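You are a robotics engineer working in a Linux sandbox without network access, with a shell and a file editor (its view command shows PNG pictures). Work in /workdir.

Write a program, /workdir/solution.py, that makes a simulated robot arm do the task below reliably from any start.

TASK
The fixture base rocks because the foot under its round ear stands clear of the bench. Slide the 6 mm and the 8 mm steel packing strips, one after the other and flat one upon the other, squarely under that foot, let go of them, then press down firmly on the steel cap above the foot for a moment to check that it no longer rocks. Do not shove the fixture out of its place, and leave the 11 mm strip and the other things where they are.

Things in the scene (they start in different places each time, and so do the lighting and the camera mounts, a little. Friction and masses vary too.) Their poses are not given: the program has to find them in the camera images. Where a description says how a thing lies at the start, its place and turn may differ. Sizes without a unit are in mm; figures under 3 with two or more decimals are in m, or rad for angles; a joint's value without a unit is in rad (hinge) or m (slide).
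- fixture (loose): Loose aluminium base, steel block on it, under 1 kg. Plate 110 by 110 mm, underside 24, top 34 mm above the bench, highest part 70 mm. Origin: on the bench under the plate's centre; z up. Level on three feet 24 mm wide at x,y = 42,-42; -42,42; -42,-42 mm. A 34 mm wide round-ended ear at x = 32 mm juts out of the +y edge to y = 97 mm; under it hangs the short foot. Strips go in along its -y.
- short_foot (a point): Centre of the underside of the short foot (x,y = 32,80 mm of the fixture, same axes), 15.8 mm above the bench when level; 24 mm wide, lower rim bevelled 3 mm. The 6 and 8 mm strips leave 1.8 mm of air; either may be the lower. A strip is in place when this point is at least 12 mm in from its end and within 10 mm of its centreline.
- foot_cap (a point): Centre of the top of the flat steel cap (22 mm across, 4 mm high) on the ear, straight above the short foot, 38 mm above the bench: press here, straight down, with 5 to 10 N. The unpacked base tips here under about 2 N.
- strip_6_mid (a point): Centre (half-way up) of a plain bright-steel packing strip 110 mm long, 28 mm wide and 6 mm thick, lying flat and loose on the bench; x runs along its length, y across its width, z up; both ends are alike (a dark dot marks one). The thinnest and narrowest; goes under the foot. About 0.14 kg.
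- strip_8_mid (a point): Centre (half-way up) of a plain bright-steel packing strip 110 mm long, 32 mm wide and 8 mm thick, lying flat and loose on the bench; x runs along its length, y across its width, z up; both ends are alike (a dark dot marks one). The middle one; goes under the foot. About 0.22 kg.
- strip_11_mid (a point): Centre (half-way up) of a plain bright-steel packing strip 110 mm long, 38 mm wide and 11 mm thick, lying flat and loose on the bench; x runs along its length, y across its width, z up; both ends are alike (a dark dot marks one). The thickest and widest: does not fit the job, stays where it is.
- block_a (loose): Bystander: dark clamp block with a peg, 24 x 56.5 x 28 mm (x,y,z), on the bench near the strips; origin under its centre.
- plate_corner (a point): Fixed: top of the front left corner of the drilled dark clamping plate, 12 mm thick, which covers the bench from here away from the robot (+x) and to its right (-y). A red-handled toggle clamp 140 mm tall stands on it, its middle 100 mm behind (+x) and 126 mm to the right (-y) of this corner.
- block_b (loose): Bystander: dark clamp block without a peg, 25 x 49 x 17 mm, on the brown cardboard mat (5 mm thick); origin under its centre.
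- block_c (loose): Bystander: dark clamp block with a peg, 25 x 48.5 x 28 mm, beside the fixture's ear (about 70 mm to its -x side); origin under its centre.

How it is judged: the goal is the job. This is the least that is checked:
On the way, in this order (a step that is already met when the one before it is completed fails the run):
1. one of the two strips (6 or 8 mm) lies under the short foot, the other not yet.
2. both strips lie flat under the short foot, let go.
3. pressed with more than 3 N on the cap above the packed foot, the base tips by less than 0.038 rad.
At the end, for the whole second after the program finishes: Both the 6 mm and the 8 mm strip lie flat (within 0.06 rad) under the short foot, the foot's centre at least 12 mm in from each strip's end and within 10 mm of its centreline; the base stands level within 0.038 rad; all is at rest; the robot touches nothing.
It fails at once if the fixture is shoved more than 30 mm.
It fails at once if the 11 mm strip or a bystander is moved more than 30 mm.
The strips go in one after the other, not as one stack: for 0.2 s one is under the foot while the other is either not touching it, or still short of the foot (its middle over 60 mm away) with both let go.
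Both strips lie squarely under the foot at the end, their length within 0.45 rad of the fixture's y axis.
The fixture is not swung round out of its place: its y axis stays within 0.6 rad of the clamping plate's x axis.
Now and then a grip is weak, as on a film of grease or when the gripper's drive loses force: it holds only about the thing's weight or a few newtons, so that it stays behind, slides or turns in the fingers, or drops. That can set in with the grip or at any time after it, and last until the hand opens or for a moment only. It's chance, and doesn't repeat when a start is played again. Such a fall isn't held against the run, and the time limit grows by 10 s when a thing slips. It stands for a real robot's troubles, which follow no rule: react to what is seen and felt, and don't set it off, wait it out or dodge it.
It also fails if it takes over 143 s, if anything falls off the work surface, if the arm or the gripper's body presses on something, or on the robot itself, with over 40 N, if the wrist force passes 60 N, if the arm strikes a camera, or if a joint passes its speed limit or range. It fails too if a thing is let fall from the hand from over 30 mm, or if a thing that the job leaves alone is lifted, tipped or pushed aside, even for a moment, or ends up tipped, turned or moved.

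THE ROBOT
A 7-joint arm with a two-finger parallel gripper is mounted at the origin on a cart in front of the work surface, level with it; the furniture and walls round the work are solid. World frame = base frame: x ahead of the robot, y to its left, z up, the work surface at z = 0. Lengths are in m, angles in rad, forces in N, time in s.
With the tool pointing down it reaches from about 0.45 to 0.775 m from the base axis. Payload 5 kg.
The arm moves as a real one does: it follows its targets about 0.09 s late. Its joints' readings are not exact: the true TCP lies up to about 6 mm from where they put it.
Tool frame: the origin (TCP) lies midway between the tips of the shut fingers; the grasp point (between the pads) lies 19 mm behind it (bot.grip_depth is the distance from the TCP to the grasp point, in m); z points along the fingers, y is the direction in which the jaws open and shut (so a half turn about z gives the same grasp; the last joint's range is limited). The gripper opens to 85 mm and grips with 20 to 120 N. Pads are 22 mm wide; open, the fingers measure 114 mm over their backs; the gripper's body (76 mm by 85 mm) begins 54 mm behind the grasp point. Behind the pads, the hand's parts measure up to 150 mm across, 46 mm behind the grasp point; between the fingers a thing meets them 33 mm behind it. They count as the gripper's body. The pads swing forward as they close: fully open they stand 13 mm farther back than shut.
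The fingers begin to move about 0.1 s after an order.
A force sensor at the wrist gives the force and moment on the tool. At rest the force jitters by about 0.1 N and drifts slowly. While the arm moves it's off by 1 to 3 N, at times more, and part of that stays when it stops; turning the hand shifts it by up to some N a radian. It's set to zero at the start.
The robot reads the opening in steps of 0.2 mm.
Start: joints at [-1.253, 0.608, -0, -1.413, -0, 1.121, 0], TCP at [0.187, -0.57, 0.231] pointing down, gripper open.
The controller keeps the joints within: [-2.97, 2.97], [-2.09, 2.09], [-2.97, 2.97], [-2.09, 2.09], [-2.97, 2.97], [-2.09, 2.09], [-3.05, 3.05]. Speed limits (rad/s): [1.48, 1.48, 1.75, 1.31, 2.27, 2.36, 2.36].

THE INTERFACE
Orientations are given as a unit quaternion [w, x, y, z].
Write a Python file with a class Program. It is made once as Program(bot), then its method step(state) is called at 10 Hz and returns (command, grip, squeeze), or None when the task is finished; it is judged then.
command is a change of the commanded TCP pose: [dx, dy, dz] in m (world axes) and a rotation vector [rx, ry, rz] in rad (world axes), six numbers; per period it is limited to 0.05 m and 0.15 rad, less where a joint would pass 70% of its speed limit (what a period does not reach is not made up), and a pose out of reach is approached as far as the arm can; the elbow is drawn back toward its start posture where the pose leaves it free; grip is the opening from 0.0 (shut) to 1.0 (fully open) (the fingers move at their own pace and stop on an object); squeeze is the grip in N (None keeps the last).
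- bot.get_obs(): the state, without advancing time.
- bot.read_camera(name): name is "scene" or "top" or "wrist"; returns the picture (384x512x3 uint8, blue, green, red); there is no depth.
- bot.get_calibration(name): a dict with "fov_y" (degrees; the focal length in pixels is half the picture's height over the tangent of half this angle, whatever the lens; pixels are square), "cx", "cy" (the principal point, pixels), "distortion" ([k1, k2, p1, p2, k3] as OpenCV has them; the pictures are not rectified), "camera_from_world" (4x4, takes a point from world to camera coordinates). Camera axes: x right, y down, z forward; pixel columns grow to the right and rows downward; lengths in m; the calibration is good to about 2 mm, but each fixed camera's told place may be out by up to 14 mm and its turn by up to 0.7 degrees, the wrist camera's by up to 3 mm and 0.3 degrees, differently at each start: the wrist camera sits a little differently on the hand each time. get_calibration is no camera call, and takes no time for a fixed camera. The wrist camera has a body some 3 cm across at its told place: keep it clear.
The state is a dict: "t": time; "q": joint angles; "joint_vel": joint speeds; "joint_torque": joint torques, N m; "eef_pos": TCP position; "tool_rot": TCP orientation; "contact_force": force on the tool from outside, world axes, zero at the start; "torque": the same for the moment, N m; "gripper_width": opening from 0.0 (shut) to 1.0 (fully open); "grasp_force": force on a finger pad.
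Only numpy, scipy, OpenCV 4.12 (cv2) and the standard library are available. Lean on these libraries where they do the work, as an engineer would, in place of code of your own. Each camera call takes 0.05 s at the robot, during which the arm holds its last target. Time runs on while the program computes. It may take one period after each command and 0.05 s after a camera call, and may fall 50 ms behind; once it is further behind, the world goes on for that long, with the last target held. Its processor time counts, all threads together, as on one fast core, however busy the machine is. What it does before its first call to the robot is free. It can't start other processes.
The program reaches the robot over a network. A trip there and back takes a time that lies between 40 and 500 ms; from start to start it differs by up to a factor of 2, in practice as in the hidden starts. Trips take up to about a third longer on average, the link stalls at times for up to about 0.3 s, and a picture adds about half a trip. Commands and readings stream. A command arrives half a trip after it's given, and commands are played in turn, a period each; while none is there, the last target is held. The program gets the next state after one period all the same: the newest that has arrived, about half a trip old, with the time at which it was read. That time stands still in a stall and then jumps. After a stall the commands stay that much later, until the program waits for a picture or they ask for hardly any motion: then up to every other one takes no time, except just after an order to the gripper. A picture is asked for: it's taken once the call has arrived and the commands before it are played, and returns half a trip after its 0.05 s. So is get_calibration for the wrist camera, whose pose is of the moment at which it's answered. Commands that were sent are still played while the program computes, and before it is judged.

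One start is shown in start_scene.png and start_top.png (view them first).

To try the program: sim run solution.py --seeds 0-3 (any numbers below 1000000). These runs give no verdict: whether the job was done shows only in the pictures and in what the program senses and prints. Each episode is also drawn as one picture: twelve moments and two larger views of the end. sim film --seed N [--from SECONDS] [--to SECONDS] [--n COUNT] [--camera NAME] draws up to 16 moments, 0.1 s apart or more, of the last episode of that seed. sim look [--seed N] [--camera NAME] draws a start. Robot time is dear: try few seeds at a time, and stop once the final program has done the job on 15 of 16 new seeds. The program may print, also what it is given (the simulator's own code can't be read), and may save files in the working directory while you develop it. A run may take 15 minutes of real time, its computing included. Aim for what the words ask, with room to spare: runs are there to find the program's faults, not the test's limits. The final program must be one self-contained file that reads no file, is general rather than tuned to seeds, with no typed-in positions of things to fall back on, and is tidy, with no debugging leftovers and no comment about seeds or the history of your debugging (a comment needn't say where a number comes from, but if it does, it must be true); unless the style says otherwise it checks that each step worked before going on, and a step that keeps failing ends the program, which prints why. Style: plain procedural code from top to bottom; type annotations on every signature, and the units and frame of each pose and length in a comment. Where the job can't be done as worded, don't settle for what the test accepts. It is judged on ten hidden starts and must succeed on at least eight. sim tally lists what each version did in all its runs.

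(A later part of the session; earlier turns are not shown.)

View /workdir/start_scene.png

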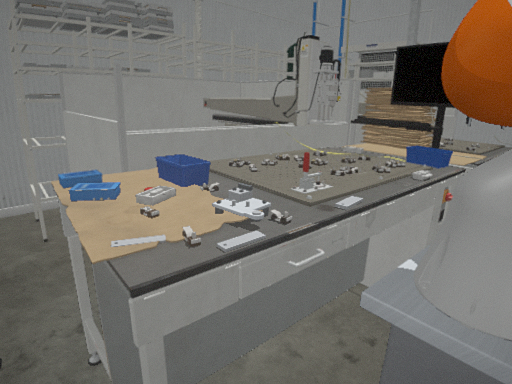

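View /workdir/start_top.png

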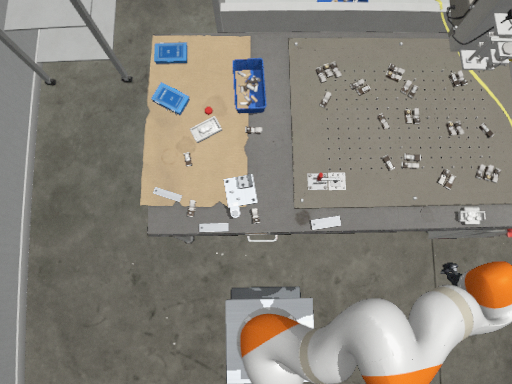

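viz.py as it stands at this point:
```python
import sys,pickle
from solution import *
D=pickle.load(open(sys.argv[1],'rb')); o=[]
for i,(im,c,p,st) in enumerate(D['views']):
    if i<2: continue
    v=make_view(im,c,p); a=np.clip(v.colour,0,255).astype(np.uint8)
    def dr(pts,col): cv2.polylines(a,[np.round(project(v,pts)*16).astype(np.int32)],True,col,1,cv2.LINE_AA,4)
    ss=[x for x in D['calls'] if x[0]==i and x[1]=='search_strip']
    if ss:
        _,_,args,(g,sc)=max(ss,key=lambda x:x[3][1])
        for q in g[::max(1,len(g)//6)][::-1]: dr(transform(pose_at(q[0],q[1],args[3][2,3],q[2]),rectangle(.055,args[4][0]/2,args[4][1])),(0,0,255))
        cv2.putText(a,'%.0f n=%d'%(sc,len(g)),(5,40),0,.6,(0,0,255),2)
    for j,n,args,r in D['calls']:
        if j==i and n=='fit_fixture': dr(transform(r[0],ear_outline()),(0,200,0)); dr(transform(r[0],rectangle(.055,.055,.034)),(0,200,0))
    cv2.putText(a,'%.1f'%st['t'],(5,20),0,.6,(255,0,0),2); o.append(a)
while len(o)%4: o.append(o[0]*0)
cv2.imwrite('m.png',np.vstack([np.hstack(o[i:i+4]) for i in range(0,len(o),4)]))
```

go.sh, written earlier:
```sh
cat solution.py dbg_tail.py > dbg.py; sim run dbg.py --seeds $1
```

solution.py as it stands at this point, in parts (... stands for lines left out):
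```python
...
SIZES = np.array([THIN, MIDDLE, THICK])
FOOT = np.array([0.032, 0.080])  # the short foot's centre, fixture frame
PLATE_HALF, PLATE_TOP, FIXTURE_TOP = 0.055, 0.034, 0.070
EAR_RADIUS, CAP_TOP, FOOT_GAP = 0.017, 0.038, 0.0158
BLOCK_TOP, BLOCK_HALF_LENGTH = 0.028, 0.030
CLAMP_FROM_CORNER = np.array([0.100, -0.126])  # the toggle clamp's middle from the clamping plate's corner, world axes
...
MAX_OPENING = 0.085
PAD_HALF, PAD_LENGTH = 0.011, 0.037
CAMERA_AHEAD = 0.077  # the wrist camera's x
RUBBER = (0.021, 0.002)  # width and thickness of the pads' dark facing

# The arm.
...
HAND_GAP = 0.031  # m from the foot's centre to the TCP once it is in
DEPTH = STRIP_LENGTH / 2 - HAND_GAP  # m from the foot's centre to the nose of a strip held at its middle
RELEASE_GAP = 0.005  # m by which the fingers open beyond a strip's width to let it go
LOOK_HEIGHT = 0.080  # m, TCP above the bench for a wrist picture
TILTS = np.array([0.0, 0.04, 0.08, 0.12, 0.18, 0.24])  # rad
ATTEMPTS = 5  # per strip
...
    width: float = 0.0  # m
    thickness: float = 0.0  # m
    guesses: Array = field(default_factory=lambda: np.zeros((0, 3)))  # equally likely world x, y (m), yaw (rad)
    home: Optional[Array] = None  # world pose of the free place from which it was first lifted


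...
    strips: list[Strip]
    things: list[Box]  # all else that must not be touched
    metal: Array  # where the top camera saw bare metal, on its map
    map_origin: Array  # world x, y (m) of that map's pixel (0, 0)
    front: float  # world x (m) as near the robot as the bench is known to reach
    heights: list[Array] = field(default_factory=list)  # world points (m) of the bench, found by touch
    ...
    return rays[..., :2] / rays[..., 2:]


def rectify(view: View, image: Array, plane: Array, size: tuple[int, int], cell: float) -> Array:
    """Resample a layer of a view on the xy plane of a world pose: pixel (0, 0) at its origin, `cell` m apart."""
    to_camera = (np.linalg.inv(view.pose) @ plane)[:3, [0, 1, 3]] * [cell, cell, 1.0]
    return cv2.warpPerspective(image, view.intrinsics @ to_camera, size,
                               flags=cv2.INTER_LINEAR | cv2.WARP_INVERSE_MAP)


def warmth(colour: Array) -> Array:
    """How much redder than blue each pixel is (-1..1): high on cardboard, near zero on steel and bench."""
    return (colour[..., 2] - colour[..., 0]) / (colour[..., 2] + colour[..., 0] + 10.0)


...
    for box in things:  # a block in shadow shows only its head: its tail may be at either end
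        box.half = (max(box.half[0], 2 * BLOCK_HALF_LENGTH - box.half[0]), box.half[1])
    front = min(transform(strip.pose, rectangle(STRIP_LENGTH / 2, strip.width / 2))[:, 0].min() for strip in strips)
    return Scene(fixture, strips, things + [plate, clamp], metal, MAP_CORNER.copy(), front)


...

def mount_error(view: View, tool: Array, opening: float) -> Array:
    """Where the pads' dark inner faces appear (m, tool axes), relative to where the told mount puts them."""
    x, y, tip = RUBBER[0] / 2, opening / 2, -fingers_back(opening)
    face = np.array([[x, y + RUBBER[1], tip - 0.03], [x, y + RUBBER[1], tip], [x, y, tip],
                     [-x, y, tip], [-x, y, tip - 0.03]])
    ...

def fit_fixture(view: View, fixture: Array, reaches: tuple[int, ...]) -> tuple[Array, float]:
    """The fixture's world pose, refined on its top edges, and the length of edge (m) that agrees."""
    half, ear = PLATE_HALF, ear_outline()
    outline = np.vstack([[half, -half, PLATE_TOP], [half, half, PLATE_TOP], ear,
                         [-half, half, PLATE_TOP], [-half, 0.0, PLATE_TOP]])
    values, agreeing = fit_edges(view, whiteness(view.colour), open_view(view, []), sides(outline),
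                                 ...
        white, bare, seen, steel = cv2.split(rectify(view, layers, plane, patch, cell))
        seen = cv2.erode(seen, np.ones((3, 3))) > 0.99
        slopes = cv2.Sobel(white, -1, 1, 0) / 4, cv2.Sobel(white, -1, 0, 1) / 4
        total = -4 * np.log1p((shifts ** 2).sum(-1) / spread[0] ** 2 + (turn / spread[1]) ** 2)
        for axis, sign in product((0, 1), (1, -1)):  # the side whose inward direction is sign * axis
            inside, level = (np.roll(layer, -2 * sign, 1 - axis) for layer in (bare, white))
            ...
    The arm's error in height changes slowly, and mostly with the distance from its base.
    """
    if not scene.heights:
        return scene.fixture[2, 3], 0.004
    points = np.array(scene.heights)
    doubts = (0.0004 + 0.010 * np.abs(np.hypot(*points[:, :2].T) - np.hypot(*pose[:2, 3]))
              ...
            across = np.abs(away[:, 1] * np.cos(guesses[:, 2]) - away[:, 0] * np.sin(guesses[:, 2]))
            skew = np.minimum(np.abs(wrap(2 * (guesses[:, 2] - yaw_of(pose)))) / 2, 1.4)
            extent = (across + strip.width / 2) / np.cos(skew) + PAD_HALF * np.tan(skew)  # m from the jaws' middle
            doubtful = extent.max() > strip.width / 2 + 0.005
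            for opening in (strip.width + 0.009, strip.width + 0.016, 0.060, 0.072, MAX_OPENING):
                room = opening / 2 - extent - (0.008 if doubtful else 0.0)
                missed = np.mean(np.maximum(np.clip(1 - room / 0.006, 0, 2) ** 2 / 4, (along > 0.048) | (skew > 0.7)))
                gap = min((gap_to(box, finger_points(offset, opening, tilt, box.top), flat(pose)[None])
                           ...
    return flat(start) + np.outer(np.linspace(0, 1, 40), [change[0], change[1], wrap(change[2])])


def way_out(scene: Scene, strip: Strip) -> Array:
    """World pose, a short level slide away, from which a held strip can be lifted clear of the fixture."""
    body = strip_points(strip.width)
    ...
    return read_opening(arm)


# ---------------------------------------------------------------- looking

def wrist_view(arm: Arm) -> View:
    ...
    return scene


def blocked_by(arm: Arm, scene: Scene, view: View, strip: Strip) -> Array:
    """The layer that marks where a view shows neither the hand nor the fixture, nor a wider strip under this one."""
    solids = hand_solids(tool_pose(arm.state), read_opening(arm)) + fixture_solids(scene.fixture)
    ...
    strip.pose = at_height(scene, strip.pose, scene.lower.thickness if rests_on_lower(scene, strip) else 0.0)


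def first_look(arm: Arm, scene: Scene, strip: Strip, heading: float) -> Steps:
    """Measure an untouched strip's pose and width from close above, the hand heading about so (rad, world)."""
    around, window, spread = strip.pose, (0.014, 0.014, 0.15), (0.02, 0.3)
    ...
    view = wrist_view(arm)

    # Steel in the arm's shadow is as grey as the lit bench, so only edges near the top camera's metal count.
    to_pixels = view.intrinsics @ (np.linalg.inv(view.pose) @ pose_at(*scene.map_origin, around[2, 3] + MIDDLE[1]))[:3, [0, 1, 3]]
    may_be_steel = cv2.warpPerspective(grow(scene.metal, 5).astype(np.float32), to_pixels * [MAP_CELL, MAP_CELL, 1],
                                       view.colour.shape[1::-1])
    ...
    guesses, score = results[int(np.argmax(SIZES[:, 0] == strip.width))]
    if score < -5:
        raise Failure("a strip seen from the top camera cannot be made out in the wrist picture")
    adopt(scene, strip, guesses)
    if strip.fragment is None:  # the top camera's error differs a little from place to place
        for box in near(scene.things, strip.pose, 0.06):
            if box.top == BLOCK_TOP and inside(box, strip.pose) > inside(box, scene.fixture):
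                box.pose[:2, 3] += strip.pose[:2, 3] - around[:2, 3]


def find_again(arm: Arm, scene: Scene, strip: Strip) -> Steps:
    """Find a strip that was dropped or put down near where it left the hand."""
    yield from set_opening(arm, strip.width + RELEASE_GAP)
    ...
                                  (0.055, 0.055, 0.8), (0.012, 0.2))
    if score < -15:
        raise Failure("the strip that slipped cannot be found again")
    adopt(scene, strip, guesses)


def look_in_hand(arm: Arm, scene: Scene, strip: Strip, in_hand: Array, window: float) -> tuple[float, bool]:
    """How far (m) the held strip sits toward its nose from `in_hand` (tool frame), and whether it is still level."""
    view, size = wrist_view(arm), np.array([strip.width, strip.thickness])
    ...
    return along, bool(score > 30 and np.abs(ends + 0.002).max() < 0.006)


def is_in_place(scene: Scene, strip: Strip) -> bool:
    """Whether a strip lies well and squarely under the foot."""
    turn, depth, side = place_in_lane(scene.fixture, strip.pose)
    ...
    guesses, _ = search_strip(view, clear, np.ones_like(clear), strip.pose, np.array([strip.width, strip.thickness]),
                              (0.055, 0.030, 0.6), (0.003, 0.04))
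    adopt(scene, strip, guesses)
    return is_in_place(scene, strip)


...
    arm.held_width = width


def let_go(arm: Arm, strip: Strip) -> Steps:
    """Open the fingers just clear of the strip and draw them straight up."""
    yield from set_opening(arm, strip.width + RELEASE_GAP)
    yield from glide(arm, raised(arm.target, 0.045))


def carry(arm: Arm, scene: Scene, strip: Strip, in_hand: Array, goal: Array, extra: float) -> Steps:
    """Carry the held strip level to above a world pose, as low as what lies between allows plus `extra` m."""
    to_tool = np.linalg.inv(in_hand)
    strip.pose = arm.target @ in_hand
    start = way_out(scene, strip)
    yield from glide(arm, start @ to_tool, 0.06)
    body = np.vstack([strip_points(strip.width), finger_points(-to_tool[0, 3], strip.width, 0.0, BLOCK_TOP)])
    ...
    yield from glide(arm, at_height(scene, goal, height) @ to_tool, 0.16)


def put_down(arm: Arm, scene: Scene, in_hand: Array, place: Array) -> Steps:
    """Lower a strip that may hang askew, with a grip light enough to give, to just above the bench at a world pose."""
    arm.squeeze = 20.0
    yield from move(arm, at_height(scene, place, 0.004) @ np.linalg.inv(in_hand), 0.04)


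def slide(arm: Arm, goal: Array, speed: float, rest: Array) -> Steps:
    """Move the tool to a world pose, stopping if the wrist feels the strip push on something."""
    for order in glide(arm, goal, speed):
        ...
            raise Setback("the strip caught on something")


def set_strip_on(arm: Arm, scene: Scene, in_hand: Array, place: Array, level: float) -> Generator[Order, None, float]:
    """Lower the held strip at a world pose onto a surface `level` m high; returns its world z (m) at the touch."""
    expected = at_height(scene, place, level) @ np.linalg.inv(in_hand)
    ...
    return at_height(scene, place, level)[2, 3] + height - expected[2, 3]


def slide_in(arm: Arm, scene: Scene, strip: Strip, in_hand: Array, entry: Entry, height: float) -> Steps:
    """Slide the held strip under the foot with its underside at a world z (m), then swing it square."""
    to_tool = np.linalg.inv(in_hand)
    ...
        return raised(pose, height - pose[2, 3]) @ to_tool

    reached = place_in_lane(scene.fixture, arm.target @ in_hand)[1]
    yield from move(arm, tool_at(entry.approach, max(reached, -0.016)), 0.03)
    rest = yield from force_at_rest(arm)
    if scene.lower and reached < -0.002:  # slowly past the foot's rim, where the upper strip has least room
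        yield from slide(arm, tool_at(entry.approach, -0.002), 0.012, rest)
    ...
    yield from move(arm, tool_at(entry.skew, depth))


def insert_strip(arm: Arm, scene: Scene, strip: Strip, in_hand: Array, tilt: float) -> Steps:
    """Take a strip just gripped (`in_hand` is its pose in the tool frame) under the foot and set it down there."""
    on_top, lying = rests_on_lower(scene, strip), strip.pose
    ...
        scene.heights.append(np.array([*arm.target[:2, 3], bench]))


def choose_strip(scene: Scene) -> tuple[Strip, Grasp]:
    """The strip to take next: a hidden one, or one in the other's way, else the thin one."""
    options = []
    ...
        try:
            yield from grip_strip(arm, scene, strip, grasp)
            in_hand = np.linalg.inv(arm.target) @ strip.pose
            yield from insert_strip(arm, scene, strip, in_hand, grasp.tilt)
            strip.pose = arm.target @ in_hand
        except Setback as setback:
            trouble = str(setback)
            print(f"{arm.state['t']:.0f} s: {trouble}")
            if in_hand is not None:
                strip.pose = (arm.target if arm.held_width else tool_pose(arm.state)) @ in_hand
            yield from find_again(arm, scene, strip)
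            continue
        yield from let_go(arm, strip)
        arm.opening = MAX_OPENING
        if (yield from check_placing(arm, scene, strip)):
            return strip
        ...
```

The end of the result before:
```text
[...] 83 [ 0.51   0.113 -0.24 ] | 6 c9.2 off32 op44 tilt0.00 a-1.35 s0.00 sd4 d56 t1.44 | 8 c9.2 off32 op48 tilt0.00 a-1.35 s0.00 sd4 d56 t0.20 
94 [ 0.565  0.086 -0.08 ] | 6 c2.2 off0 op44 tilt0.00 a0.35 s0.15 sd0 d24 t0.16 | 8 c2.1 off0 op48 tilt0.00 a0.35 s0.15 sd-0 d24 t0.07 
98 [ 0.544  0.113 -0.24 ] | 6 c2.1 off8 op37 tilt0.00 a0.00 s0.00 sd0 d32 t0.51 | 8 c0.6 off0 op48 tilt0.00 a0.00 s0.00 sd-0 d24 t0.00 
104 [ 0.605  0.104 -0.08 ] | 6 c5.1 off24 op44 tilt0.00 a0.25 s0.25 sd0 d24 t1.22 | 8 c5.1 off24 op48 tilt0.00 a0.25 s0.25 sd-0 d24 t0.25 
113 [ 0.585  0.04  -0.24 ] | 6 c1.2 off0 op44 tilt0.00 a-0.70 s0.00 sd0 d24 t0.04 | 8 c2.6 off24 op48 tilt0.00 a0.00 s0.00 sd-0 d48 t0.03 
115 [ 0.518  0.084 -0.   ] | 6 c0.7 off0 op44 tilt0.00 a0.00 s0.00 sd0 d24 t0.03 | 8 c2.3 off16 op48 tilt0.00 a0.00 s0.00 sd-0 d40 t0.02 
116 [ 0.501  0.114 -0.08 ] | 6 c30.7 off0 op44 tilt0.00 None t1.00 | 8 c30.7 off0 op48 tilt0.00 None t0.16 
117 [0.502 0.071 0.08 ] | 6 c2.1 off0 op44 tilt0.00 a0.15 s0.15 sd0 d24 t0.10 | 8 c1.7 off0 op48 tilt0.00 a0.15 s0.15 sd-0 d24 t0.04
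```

```bash
cd /workdir; cat > ed.py <<'E'
s=open('solution.py').read()
def rep(a,b):
    global s
    assert s.count(a)>=1,a
    s=s.replace(a,b)
def cut(a,b,new):
    global s
    i=s.index(a); j=s.index(b,i); s=s[:i]+new+s[j:]
def done(): open('solution.py','w').write(s)
E
python3 - <<'E'
exec(open('ed.py').read())
rep("x, y, tip = RUBBER[0] / 2, opening / 2, -fingers_back(opening)","x, y, tip = RUBBER[0] / 2, opening / 2 + RUBBER[2], -fingers_back(opening)")
rep("RUBBER = (0.021, 0.002)  # width and thickness of the pads' dark facing","RUBBER = (0.021, 0.002, 0.0006)  # the pads' dark facing: width, thickness, and how far outside the read gap it shows")
rep("    half, ear = PLATE_HALF, ear_outline()\n","    half, ear = PLATE_HALF - PLATE_BEVEL, ear_outline()\n")
rep("EAR_RADIUS, CAP_TOP,","PLATE_BEVEL = 0.0005  # by which the plate's top edges show inside its outline\nEAR_RADIUS, CAP_TOP,")
rep("return scene.fixture[2, 3], 0.004","return scene.fixture[2, 3], 0.0025")
cut("def look_in_hand(","def is_in_place",'''def look_in_hand(arm: Arm, scene: Scene, strip: Strip, in_hand: Array, window: float) -> Optional[Array]:
    """How the held strip differs from the pose `in_hand` (tool frame): along it and up (m), and nose down (rad).

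    It is looked for up to `window` m along its length. None means that it is far askew, or gone.
    """
    view, size = wrist_view(arm), np.array([strip.width, strip.thickness])
    expected = tool_pose(arm.state) @ in_hand
    clear = blocked_by(arm, scene, view, strip)
    guesses, _ = search_strip(view, clear, np.ones_like(clear), expected, size, (window, 0.001, 0.0), (0.02, 0.1))
    found = pose_at(*guesses[0, :2], expected[2, 3], guesses[0, 2])
    pose, agreeing = fit_strip(view, clear, found, size, np.array([0.003, 0.001, 0.003, 0.01, 0.05]), (7, 4, 2))
    change = np.linalg.inv(expected) @ pose
    return np.array([change[0, 3], change[2, 3], -change[2, 0]]) if agreeing > 0.06 else None


''')
cut("def set_strip_on(","def slide_in(",'''def set_strip_on(arm: Arm, scene: Scene, in_hand: Array, place: Array, level: float,
                 slack: float) -> Generator[Order, None, float]:
    """Lower the held strip at a world pose onto a surface `level` m high, feeling for it from `slack` m above.

    Returns the world z (m) that `in_hand` (tool frame) gives the strip's underside at the touch.
    """
    expected = at_height(scene, place, level) @ np.linalg.inv(in_hand)
    doubt = bench_height(scene, expected)[1] + slack
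    yield from move(arm, raised(expected, doubt), 0.05)
    rest = yield from force_at_rest(arm)
    height = yield from feel_down(arm, expected[2, 3] - doubt - 0.001, rest[2], 0.0004)
    if height is None:
        raise Setback("the strip met nothing where it should rest")
    yield from glide(arm, raised(expected, height - expected[2, 3] + 0.0002))
    return at_height(scene, place, level)[2, 3] + height - expected[2, 3]


''')
cut("def put_down(","def slide(",'''def put_down(arm: Arm, scene: Scene, in_hand: Array, place: Array, level: float = 0.0) -> Steps:
    """Lower a strip that may hang askew to just above a surface `level` m high, with a grip light enough to give."""
    arm.squeeze = 20.0
    yield from move(arm, at_height(scene, place, level + 0.005) @ np.linalg.inv(in_hand), 0.04)


''')
cut("def insert_strip(","def choose_strip",'''def lift_and_check(arm: Arm, scene: Scene, strip: Strip, in_hand: Array, lift: float, tilt: float) -> Generator[Order, None, Entry]:
    """Raise the strip just gripped by `lift` m, correct `in_hand` (tool frame) by what shows, and plan its way in."""
    on_top = rests_on_lower(scene, strip)
    yield from move(arm, raised(arm.target, lift), 0.03)
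    change = look_in_hand(arm, scene, strip, in_hand, 0.050)
    if change is not None:
        in_hand[:] = in_hand @ pose_at(change[0])
        strip.pose = strip.pose @ pose_at(change[0])
    if strip.home is None:
        strip.home = strip.pose
    under = strip_box(scene.lower) if scene.lower and not on_top else None
    if under and gap_to(under, strip_points(strip.width), flat(strip.pose)) < -0.002:
        yield from carry(arm, scene, strip, in_hand, strip.home, 0.010)
        yield from put_down(arm, scene, in_hand, strip.home)
        raise Setback("the strip was leaning on the other one")
    if change is None or abs(change[1]) > 0.0018 or abs(change[2]) > 0.035:
        raise Setback("the strip does not sit level in the fingers")
    offset = -np.linalg.inv(in_hand)[0, 3]
    entry = plan_entry(scene, strip, offset, np.array([tilt])) if offset < 0.043 else None
    if entry is None:
        raise Setback("the strip is held at the wrong place along it")
    return entry


def bring_to_foot(arm: Arm, scene: Scene, strip: Strip, in_hand: Array, start: Array) -> Generator[Order, None, float]:
    """Carry the strip to above the world pose `start` and check the hold; returns how far (m) it has sunk in it."""
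    yield from carry(arm, scene, strip, in_hand, start, 0.0)
    yield from move(arm, arm.target)
    change = look_in_hand(arm, scene, strip, in_hand, 0.030)
    if change is not None and abs(change[0]) < 0.003 and abs(change[2]) < (0.035 if scene.lower else 0.05):
        return max(-change[1], 0.0)
    if scene.lower and inside(strip_box(scene.lower), start) > 0.005:
        yield from put_down(arm, scene, in_hand, start, scene.lower.thickness)
    elif not scene.lower and start[0, 3] > scene.front + 0.010:
        yield from put_down(arm, scene, in_hand, start)
    else:
        yield from carry(arm, scene, strip, in_hand, strip.home, 0.015)
        yield from put_down(arm, scene, in_hand, strip.home)
    raise Setback("the strip shifted in the fingers")


def insert_strip(arm: Arm, scene: Scene, strip: Strip, in_hand: Array, tilt: float) -> Steps:
    """Take a strip just gripped (`in_hand` is its pose in the tool frame) under the foot and set it down there."""
    on_top = rests_on_lower(scene, strip)
    lift = UPPER_LIFT if on_top else SHOW_HEIGHT - strip.thickness
    entry = yield from lift_and_check(arm, scene, strip, in_hand, lift, tilt)

    turn, depth, side = place_in_lane(scene.fixture, strip.pose)
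    if (on_top or not scene.lower) and abs(turn - entry.skew) < 0.5 and abs(side) < 0.012 and depth > -0.04:
        entry.approach, height = turn, strip.pose[2, 3] + lift  # it is at the foot already, at the right height
    else:
        start = lane(scene.fixture, entry.approach, -ENTRY_GAP, entry.side)
        sunk = yield from bring_to_foot(arm, scene, strip, in_hand, start)
        if scene.lower:
            height = UPPER_LIFT + (yield from set_strip_on(arm, scene, in_hand, start, scene.lower.thickness, sunk + 0.001))
        else:
            height = bench_height(scene, start)[0] + lift + 0.5 * sunk
        yield from glide(arm, raised(start, height - start[2, 3]) @ np.linalg.inv(in_hand), 0.06)
    yield from slide_in(arm, scene, strip, in_hand, entry, height)

    if scene.lower:
        yield from glide(arm, raised(arm.target, -0.0003))
        return
    change = look_in_hand(arm, scene, strip, in_hand, 0.003)  # once it is down, the mat may hide it
    if change is None:
        raise Setback("the strip slid down in the fingers")
    slack = 0.001 + max(-change[1], 0.0) + 0.055 * abs(change[2])
    bench = yield from set_strip_on(arm, scene, in_hand, arm.target @ in_hand, 0.0, slack)
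    expected, doubt = bench_height(scene, arm.target)
    if abs(bench - expected) < doubt:  # otherwise the strip has moved in the fingers, and the touch tells nothing
        scene.heights.append(np.array([*arm.target[:2, 3], bench]))


''')
rep("LOOK_HEIGHT =","SHOW_HEIGHT = 0.0128  # m above the bench at which a strip's top stands out of the mat, yet passes under the foot\nUPPER_LIFT = 0.0007  # m of air under the upper strip as it goes in\nLOOK_HEIGHT =")
done()
E
python3 - <<'E'
import pickle,glob
from solution import *
np.set_printoptions(precision=4,suppress=True)
D=pickle.load(open(sorted(glob.glob('d/r_*'))[-1],'rb')); im,c,p,st=D['views'][0]
print(mount_error(make_view(im,c,p),tool_pose(st),st['gripper_width']*.085))
E
bash go.sh 3; python3 viz.py $(ls -t d/r_* | head -1)
```

View /workdir/m.png

```text
(array([0.    , 0.0001, 0.0004]), 0.147)
seed 3: stopped at 32.52 s: the force at the wrist passed 60 N (32.52 s, 0.47 s of it while the program computed)
  peaks (forces smoothed over 0.04 s; joint_speed as a share of its limit): {'wrist_N': 70.82, 'joint_speed': 0.45}
  printed:
    d/r_17992189973_3101.pkl
    [0.0] mount_error [0.     0.0001 0.0004] | 0.14700
    [5.7] fit_fixture [0.6432 0.0596 0.0032] yaw 1.461 pitch -0.000 | 0.27800
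    [5.7] plan_grasp Grasp c=0.7 [0.487  0.35   1.2708] off=0.0 op=0.048 tilt=0.00 doubt=False
    [5.7] plan_grasp Grasp c=0.6 [ 0.429  -0.224  -1.4508] off=0.0 op=0.044 tilt=0.00 doubt=False
    [8.5] search_strip n=1 [ 0.4278 -0.2211 -1.4758] sd [0. 0. 0.] | 260.33235
    [8.5] search_strip n=3 [ 0.4258 -0.2213 -1.4758] sd [0.0022 0.0002 0.    ] | 70.56585
    [8.5] search_strip n=9 [ 0.4326 -0.2197 -1.4758] sd [0.0049 0.0013 0.    ] | 16.85465
    [8.5] plan_grasp Grasp c=0.6 [ 0.4278 -0.2211 -1.4758] off=0.0 op=0.044 tilt=0.00 doubt=False
    [11.6-15.5] feel_down 0.00103
    [16.4-17.5] close_fingers 0.02673
    [18.5] search_strip n=2 [ 0.4268 -0.2222 -1.4758] sd [0.0005 0.     0.    ] | 111.26066
    [18.5] look_in_hand [ 0.0011 -0.0002  0.0032]
    [18.5-21.7] carry None
    [22.2] search_strip n=2 [ 0.4896  0.1085 -0.1113] sd [0.0005 0.0001 0.    ] | 95.92177
    [22.2] look_in_hand [-0.0004 -0.0008  0.0081]
       Entry(cost=np.float64(0.0), approach=np.float64(0.0), skew=np.float64(0.0), side=0.0, depth=np.float64(0.025111958685727888), tilt=np.float64(0.0)) h 0.010481827515698077
    [26.5] slid; force range [0.912  0.7964 0.5204]
    [26.5] search_strip n=21 [ 0.5375  0.1044 -0.1101] sd [0.002  0.0008 0.    ] | -0.07999
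    [26.5] look_in_hand None
    27 s: the strip slid down in the fingers
    [29.4] search_strip n=17 [ 0.554   0.0599 -0.0351] sd [0.0051 0.0002 0.    ] | 26.05350
    [29.4] plan_grasp Grasp c=5.7 [ 0.5551  0.0598 -0.0351] off=0.024 op=0.085 tilt=0.00 doubt=False
seed 3 drawn, picture: /workdir/pics/film_5_3.png
1 run
```

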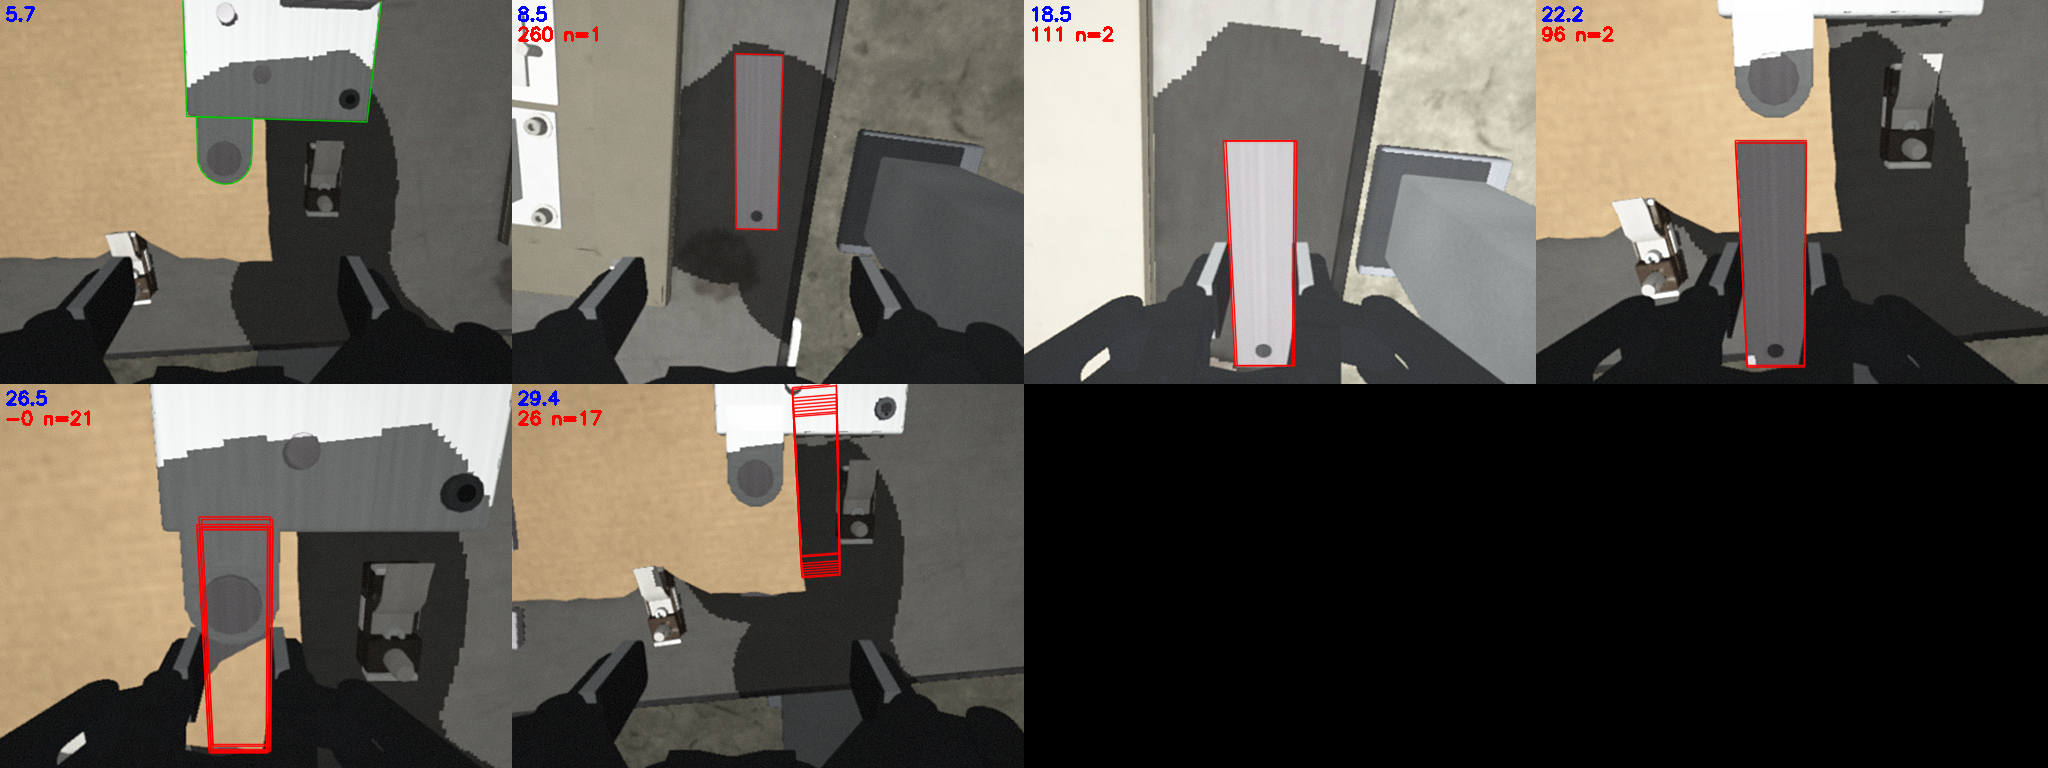

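```bash
cd /workdir; python3 - <<'E'
exec(open('ed.py').read())
rep("SHOW_HEIGHT = 0.0128  # m above the bench at which a strip's top stands out of the mat, yet passes under the foot\nUPPER_LIFT = 0.0007  # m of air under the upper strip as it goes in\n",
"SHOW_HEIGHT = 0.020  # m above the bench at which a strip's top stands out of the mat, yet is below the plate\nLOWER_LIFT, UPPER_LIFT = 0.0012, 0.0007  # m of air under each strip as it goes in\n")
rep("    map_origin: Array","    mat_edge: Array  # where it saw the mat meet the bench, on that map\n    map_origin: Array")
rep("    return Scene(fixture, strips, things + [plate, clamp], metal, MAP","    mat_edge = grow(thick_parts(~mat & ~grow(metal, 2), 3), 3) & grow(mat, 3)\n    return Scene(fixture, strips, things + [plate, clamp], metal, mat_edge, MAP")
rep("    home: Optional[Array] = None","    plain: bool = False  # the last wrist picture showed enough of it to leave no doubt\n    home: Optional[Array] = None")
rep("doubtful = extent.max() > strip.width / 2 + 0.005","doubtful = extent.max() > strip.width / 2 + 0.005 or (len(strip.guesses) > 0 and not strip.plain)")
rep("room = opening / 2 - extent - (0.008 if doubtful else 0.0)","room = opening / 2 - extent - (0.006 if doubtful else 0.0)")
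rep("total = -4 * np.log1p","total = -5 * np.log1p")
cut("def blocked_by(","def first_look",'''def map_in_view(scene: Scene, view: View, mask: Array) -> Array:
    """A mask of the top camera's map, as a layer of a wrist view."""
    plane = pose_at(*scene.map_origin, scene.fixture[2, 3] + MIDDLE[1])
    return cv2.warpPerspective(mask.astype(np.float32), homography(view, plane, MAP_CELL), view.colour.shape[1::-1])


def blocked_by(arm: Arm, scene: Scene, view: View, strip: Strip) -> Array:
    """The layer that is 0 where a view shows the hand or the fixture, or a wider strip that lies under this one."""
    solids = hand_solids(tool_pose(arm.state), read_opening(arm)) + fixture_solids(scene.fixture)
    if scene.lower not in (None, strip) and scene.lower.width > strip.width and not arm.held_width:
        under = rectangle(STRIP_LENGTH / 2 + 0.002, scene.lower.width / 2 + 0.001, scene.lower.thickness)
        solids.append(transform(scene.lower.pose, under))
    return open_view(view, solids)


def adopt(scene: Scene, strip: Strip, guesses: Array, score: float) -> None:
    """Take the mean of a search's guesses (world x, y in m, yaw in rad) as the pose of a strip at rest."""
    x, y, yaw = guesses.mean(0)
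    strip.pose, strip.guesses, strip.plain = pose_at(x, y, yaw=yaw), guesses, score > 35
    strip.pose = at_height(scene, strip.pose, scene.lower.thickness if rests_on_lower(scene, strip) else 0.0)


def relocate(arm: Arm, scene: Scene, view: View, strip: Strip, spread: tuple[float, float]) -> None:
    """Update the pose of a strip that was let go, expected within `spread` (m, rad); if hidden, it stays as thought."""
    adopt(scene, strip, flat(strip.pose)[None], 0.0)
    others = [box for box in near(loose_boxes(scene, strip, scene.lower), strip.pose, 0.10) if box.top <= BLOCK_TOP]
    solids = [transform(at_height(scene, box.pose, 0.0), corners((-x - 0.002, -y - 0.002, 0), (x + 0.002, y + 0.002, box.top)))
              for box in others for x, y in [box.half] if x < STRIP_LENGTH]
    clear = blocked_by(arm, scene, view, strip) * open_view(view, solids) * (1 - map_in_view(scene, view, scene.mat_edge))
    guesses, score = search_strip(view, clear, np.ones_like(clear), strip.pose, np.array([strip.width, strip.thickness]),
                                  (0.055, min(0.015 + 4 * spread[0], 0.055), min(0.3 + 3 * spread[1], 0.8)), spread)
    if score < -25:
        raise Failure("the strip is not where it left the hand")
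    adopt(scene, strip, guesses, score)


''')
rep('''def rectify(view''','''def homography(view: View, plane: Array, cell: float) -> Array:
    """The 3x3 map to a view's pixels from cells, `cell` m apart, on the xy plane of a world pose."""
    return view.intrinsics @ (np.linalg.inv(view.pose) @ plane)[:3, [0, 1, 3]] * [cell, cell, 1.0]


def rectify(view''')
cut("    to_camera = (np.linalg.inv","\n\ndef warmth","    return cv2.warpPerspective(image, homography(view, plane, cell), size, flags=cv2.INTER_LINEAR | cv2.WARP_INVERSE_MAP)\n")
cut("    to_pixels = view.intr","    clear = blocked_by(arm, scene, view, strip)\n    results","    may_be_steel = map_in_view(scene, view, grow(scene.metal, 5))\n")
rep("    adopt(scene, strip, guesses)\n    if strip.fragment","    adopt(scene, strip, guesses, score)\n    if strip.fragment")
cut("def find_again(","def look_in_hand",'''def find_again(arm: Arm, scene: Scene, strip: Strip, spread: tuple[float, float]) -> Steps:
    """Open the hand and find the strip again within `spread` (m, rad) of where it was last thought to be."""
    yield from let_go(arm, strip)
    yield from travel(arm, scene, view_pose(scene, strip.pose, 0.035, 0.110))
    relocate(arm, scene, wrist_view(arm), strip, spread)


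''')
cut("    clear = blocked_by(arm, scene, view, strip)\n    guesses, _ = search_strip(view, clear, np.ones_like(clear), strip.pose","    return is_in_place","    relocate(arm, scene, view, strip, (0.003, 0.04))\n")
cut("def let_go(","def carry(","")
rep("# ---------------------------------------------------------------- looking",'''def let_go(arm: Arm, strip: Strip) -> Steps:
    """Open the fingers just clear of the strip, draw them straight up, and open them wide."""
    yield from set_opening(arm, max(strip.width + RELEASE_GAP, read_opening(arm) + 0.003 * (arm.opening == 0)))
    yield from glide(arm, raised(arm.target, 0.050))
    arm.opening = MAX_OPENING


# ---------------------------------------------------------------- looking''')
cut("def way_out(","\n\n# ------",'''def way_out(scene: Scene, strip: Strip, stretch: float) -> Array:
    """World pose, a short level slide away, from which a held strip can be lifted clear of the fixture.

    The strip may reach up to `stretch` m farther either way than it is thought to.
    """
    body = strip_points(strip.width)
    boxes = near(loose_boxes(scene, strip, scene.lower), strip.pose, 0.18)
    overhead = fixture_boxes(scene.fixture)[2 if stretch else 0:]
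    for distance, direction in product(np.arange(0.0, 0.1, 0.006), np.arange(8) * np.pi / 4):
        pose = strip.pose @ pose_at(distance * np.cos(direction), distance * np.sin(direction))
        if min(gap_to(box, body * [1 + 2 * stretch / STRIP_LENGTH, 1], flat(pose)) for box in overhead) > 0.0045:
            hand = np.vstack([body, finger_points(0.0, strip.width, 0.0, BLOCK_TOP)])
            if distance == 0 or all(gap_to(box, hand, straight_path(strip.pose, pose)[5:]) > 0.002 for box in boxes):
                return pose
    raise Failure("there is no room to draw the strip away from the fixture")
''')
rep("start = way_out(scene, strip)","start = way_out(scene, strip, 0.0)")
cut("def put_down(","def slide(",'''def put_down(arm: Arm, scene: Scene, in_hand: Array, place: Array, height: float) -> Steps:
    """Lower a strip that may hang askew to `height` m above the bench, with a grip light enough to give."""
    arm.squeeze = 20.0
    yield from move(arm, at_height(scene, place, height) @ np.linalg.inv(in_hand), 0.04)


''')
cut("def lift_and_check(","def choose_strip",'''def lift_and_check(arm: Arm, scene: Scene, strip: Strip, in_hand: Array, tilt: float) -> Generator[Order, None, Entry]:
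    """Raise the strip just gripped into view, correct `in_hand` (tool frame) by what shows, and plan its way in."""
    under = strip_box(scene.lower) if scene.lower and not rests_on_lower(scene, strip) else None
    leans = under is not None and gap_to(under, strip_points(strip.width), flat(strip.pose)) < -0.002
    level = scene.lower.thickness if rests_on_lower(scene, strip) else 0.0
    clear = way_out(scene, strip, 0.001 + np.ptp(strip.guesses[:, :2], axis=0).max() / 2)
    if not np.allclose(clear, strip.pose):
        yield from glide(arm, raised(arm.target, UPPER_LIFT))
        yield from glide(arm, raised(clear, UPPER_LIFT) @ np.linalg.inv(in_hand), 0.04)
    yield from move(arm, at_height(scene, clear, SHOW_HEIGHT - strip.thickness) @ np.linalg.inv(in_hand), 0.04)
    change = look_in_hand(arm, scene, strip, in_hand, 0.050)
    if change is not None:
        in_hand[:] = in_hand @ pose_at(change[0])
    strip.pose = arm.target @ in_hand
    if strip.home is None:
        strip.home = strip.pose
    if leans or change is None or abs(change[1]) > 0.002 or abs(change[2]) > 0.035:
        if leans or level:
            yield from carry(arm, scene, strip, in_hand, strip.home, 0.010)
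        yield from put_down(arm, scene, in_hand, arm.target @ in_hand, LOOSE_DROP)
        raise Setback("the strip does not sit level in the fingers")
    offset = -np.linalg.inv(in_hand)[0, 3]
    entry = plan_entry(scene, strip, offset, np.array([tilt])) if offset < 0.043 else None
    if entry is None:
        yield from put_down(arm, scene, in_hand, strip.pose, level + 0.002)
        raise Setback("the strip is held at the wrong place along it")
    return entry


def bring_to_foot(arm: Arm, scene: Scene, strip: Strip, in_hand: Array, start: Array) -> Generator[Order, None, float]:
    """Carry the strip to above the world pose `start` and check the hold; returns how far (m) it may hang too low."""
    yield from carry(arm, scene, strip, in_hand, start, 0.0)
    yield from move(arm, arm.target)
    change = look_in_hand(arm, scene, strip, in_hand, 0.030)
    if change is not None and abs(change[0]) < 0.003 and abs(change[2]) < 0.035:
        return 0.0005 + max(-change[1], 0.0) + STRIP_LENGTH / 2 * abs(change[2])
    if change is not None:
        in_hand[:] = in_hand @ pose_at(change[0])
    if scene.lower and inside(strip_box(scene.lower), start) > 0.005:
        yield from put_down(arm, scene, in_hand, start, scene.lower.thickness + LOOSE_DROP)
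    elif not scene.lower and start[0, 3] > scene.front + 0.010:
        yield from put_down(arm, scene, in_hand, start, LOOSE_DROP)
    else:
        yield from carry(arm, scene, strip, in_hand, strip.home, 0.015)
        yield from put_down(arm, scene, in_hand, strip.home, LOOSE_DROP)
    raise Setback("the strip shifted in the fingers")


def insert_strip(arm: Arm, scene: Scene, strip: Strip, in_hand: Array, grasp: Grasp) -> Steps:
    """Take a strip just gripped (`in_hand` is its pose in the tool frame) to its place under the foot."""
    level, lift = (scene.lower.thickness, UPPER_LIFT) if scene.lower else (0.0, LOWER_LIFT)
    turn, depth, side = place_in_lane(scene.fixture, strip.pose)
    entry = plan_entry(scene, strip, grasp.offset, np.array([grasp.tilt]))
    if (entry and strip.plain and (not scene.lower or rests_on_lower(scene, strip))
            and abs(turn - entry.skew) < 0.5 and abs(side) < 0.012 and depth > -0.04):
        entry.approach, height = turn, strip.pose[2, 3]  # it lies at the foot already, and at the right height
    else:
        entry = yield from lift_and_check(arm, scene, strip, in_hand, grasp.tilt)
        start = lane(scene.fixture, entry.approach, -ENTRY_GAP, entry.side)
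        slack = yield from bring_to_foot(arm, scene, strip, in_hand, start)
        height = yield from set_strip_on(arm, scene, in_hand, start, level, slack)
    yield from slide_in(arm, scene, strip, in_hand, entry, height + lift)
    yield from glide(arm, raised(arm.target, -0.4 * lift))


''')
rep("LOOK_HEIGHT =","LOOSE_DROP = 0.005  # m above a surface at which a strip that has slipped in the fingers is let go\nLOOK_HEIGHT =")
rep('''    yield from glide(arm, raised(expected, height - expected[2, 3] + 0.0002))
    return at_height(scene, place, level)[2, 3] + height - expected[2, 3]''','''    surface = at_height(scene, place, level)[2, 3] + height - expected[2, 3]
    if level == 0.0 and abs(height - expected[2, 3]) < doubt - slack:  # any more, and the strip has moved in the grip
        scene.heights.append(np.array([*expected[:2, 3], surface]))
    return surface''')
rep('''    yield from move(arm, tool_at(entry.approach, max(reached, -0.016)), 0.03)
''','''    yield from glide(arm, raised(arm.target, height - (arm.target @ in_hand)[2, 3]))
    yield from move(arm, tool_at(entry.approach, max(reached, -0.016)), 0.03)
''')
rep("insert_strip(arm, scene, strip, in_hand, grasp.tilt)","insert_strip(arm, scene, strip, in_hand, grasp)")
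rep('''            if in_hand is not None:
                strip.pose = (arm.target if arm.held_width else tool_pose(arm.state)) @ in_hand
            yield from find_again(arm, scene, strip)
''','''            if in_hand is not None:
                strip.pose = (arm.target if arm.held_width else tool_pose(arm.state)) @ in_hand
            yield from find_again(arm, scene, strip, (0.003, 0.04) if arm.held_width else (0.012, 0.2))
''')
rep("        yield from let_go(arm, strip)\n        arm.opening = MAX_OPENING\n","        yield from let_go(arm, strip)\n")
done()
E
bash go.sh 3; python3 viz.py $(ls -t d/r_* | head -1)
```

View /workdir/m.png

```text
seed 3: ran (78.83 s, 0.42 s of it while the program computed)
  peaks (forces smoothed over 0.04 s; joint_speed as a share of its limit): {'wrist_N': 18.39, 'joint_speed': 0.45}
  printed:
    d/r_17992191464_3157.pkl
    [0.0] mount_error [0.     0.0001 0.0004] | 0.14700
    [5.8] fit_fixture [0.6432 0.0596 0.0032] yaw 1.461 pitch -0.000 | 0.27700
    [5.8] plan_grasp Grasp c=0.7 [0.487  0.35   1.2708] off=0.0 op=0.048 tilt=0.00 doubt=False
    [5.8] plan_grasp Grasp c=0.6 [ 0.429  -0.224  -1.4508] off=0.0 op=0.044 tilt=0.00 doubt=False
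    [8.6] search_strip n=1 [ 0.4277 -0.2211 -1.4758] sd [0. 0. 0.] | 258.15245
    [8.6] search_strip n=2 [ 0.4258 -0.2213 -1.4758] sd [0.002  0.0002 0.    ] | 69.43384
    [8.6] search_strip n=3 [ 0.4327 -0.2207 -1.4758] sd [0.0047 0.0008 0.    ] | 20.04945
    [8.6] plan_grasp Grasp c=0.6 [ 0.4277 -0.2211 -1.4758] off=0.0 op=0.044 tilt=0.00 doubt=False
    [11.7-15.6] feel_down 0.00104
    [16.5-17.6] close_fingers 0.02673
    [18.6] search_strip n=2 [ 0.4269 -0.2222 -1.4758] sd [0.0005 0.     0.    ] | 109.14160
    [18.6] look_in_hand [ 0.0011 -0.0002  0.0039]
    [18.6-21.6] carry None
    [22.2] search_strip n=2 [ 0.4896  0.1085 -0.1112] sd [0.0005 0.0001 0.    ] | 95.94499
    [22.2] look_in_hand [-0.0004 -0.0011  0.003 ]
    [24.5-28.8] feel_down 0.00416
    [22.2-28.8] set_strip_on 0.00361
       Entry(cost=np.float64(0.0), approach=np.float64(0.0), skew=np.float64(0.0), side=0.0, depth=np.float64(0.025095868760557728), tilt=np.float64(0.0)) h 0.00480938197236869
    [32.0] slid; force range [0.8209 0.8375 1.1764]
    [34.3] fit_fixture [0.6432 0.0599 0.003 ] yaw 1.458 pitch -0.000 | 0.27400
    [34.3] search_strip n=76 [ 0.5375  0.1035 -0.1099] sd [0.0014 0.0015 0.0186] | -0.90000
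       lane [ 0.0033  0.0252 -0.0006] w 0.028 heights [[0.4277, -0.2211, 0.0033], [0.4886, 0.1088, 0.0036]]
    [33.2-34.3] check_placing True
    [34.3] plan_grasp Grasp c=0.9 [0.487  0.35   1.2708] off=0.0 op=0.048 tilt=0.00 doubt=False
    [37.2] search_strip n=2 [0.4905 0.351  1.2708] sd [0.0019 0.0006 0.    ] | 79.32158
    [37.2] search_strip n=1 [0.4886 0.3516 1.2708] sd [0. 0. 0.] | 258.51406
    [37.2] search_strip n=1 [0.4927 0.3514 1.2708] sd [0. 0. 0.] | 114.47991
    [37.2] plan_grasp Grasp c=0.9 [0.4886 0.3516 1.2708] off=0.0 op=0.048 tilt=0.00 doubt=False
    [40.4-43.2] feel_down 0.00115
    [44.0-44.9] close_fingers 0.03081
    [45.9] search_strip n=1 [0.4888 0.3525 1.2708] sd [0. 0. 0.] | 99.86290
    [45.9] look_in_hand [ 0.0015 -0.0009  0.0158]
    [45.9-48.5] carry None
    [49.0] search_strip n=2 [ 0.4907  0.1089 -0.1124] sd [0.0005 0.0001 0.    ] | 114.08329
    [49.0] look_in_hand [ 0.0002 -0.0019 -0.0178]
    [51.1-56.6] feel_down 0.00977
    [49.0-56.6] set_strip_on 0.00956
       Entry(cost=np.float64(0.23896570163458586), approach=np.float64(0.0), skew=np.float64(0.0), side=np.float64(-0.0005974142540864646), depth=np.float64(0.02545875639951526), tilt=np.float64(0.0)) h 0.01025936937340203
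    [60.4] slid; force range [0.9908 1.0797 1.1365]
    [62.8] fit_fixture [0.6431 0.0598 0.0032] yaw 1.457 pitch -0.000 | 0.25000
    [62.8] search_strip n=2 [ 0.5369  0.1036 -0.1132] sd [0.0005 0.0001 0.    ] | 67.34752
       lane [ 0.0001  0.024  -0.0005] w 0.032 heights [[0.4277, -0.2211, 0.0033], [0.4886, 0.1088, 0.0036], [0.4886, 0.3516, 0.004]]
    [61.6-62.8] check_placing True
    [66.5-70.2] feel_down 0.04163
    [70.2-71.2] feel_down 0.04121
    [71.2-71.2] feel_down 0.04121
    stopped: the force on the cap does not settle between 6 and 9 N
seed 3 drawn, picture: /workdir/pics/film_6_3.png
1 run
```

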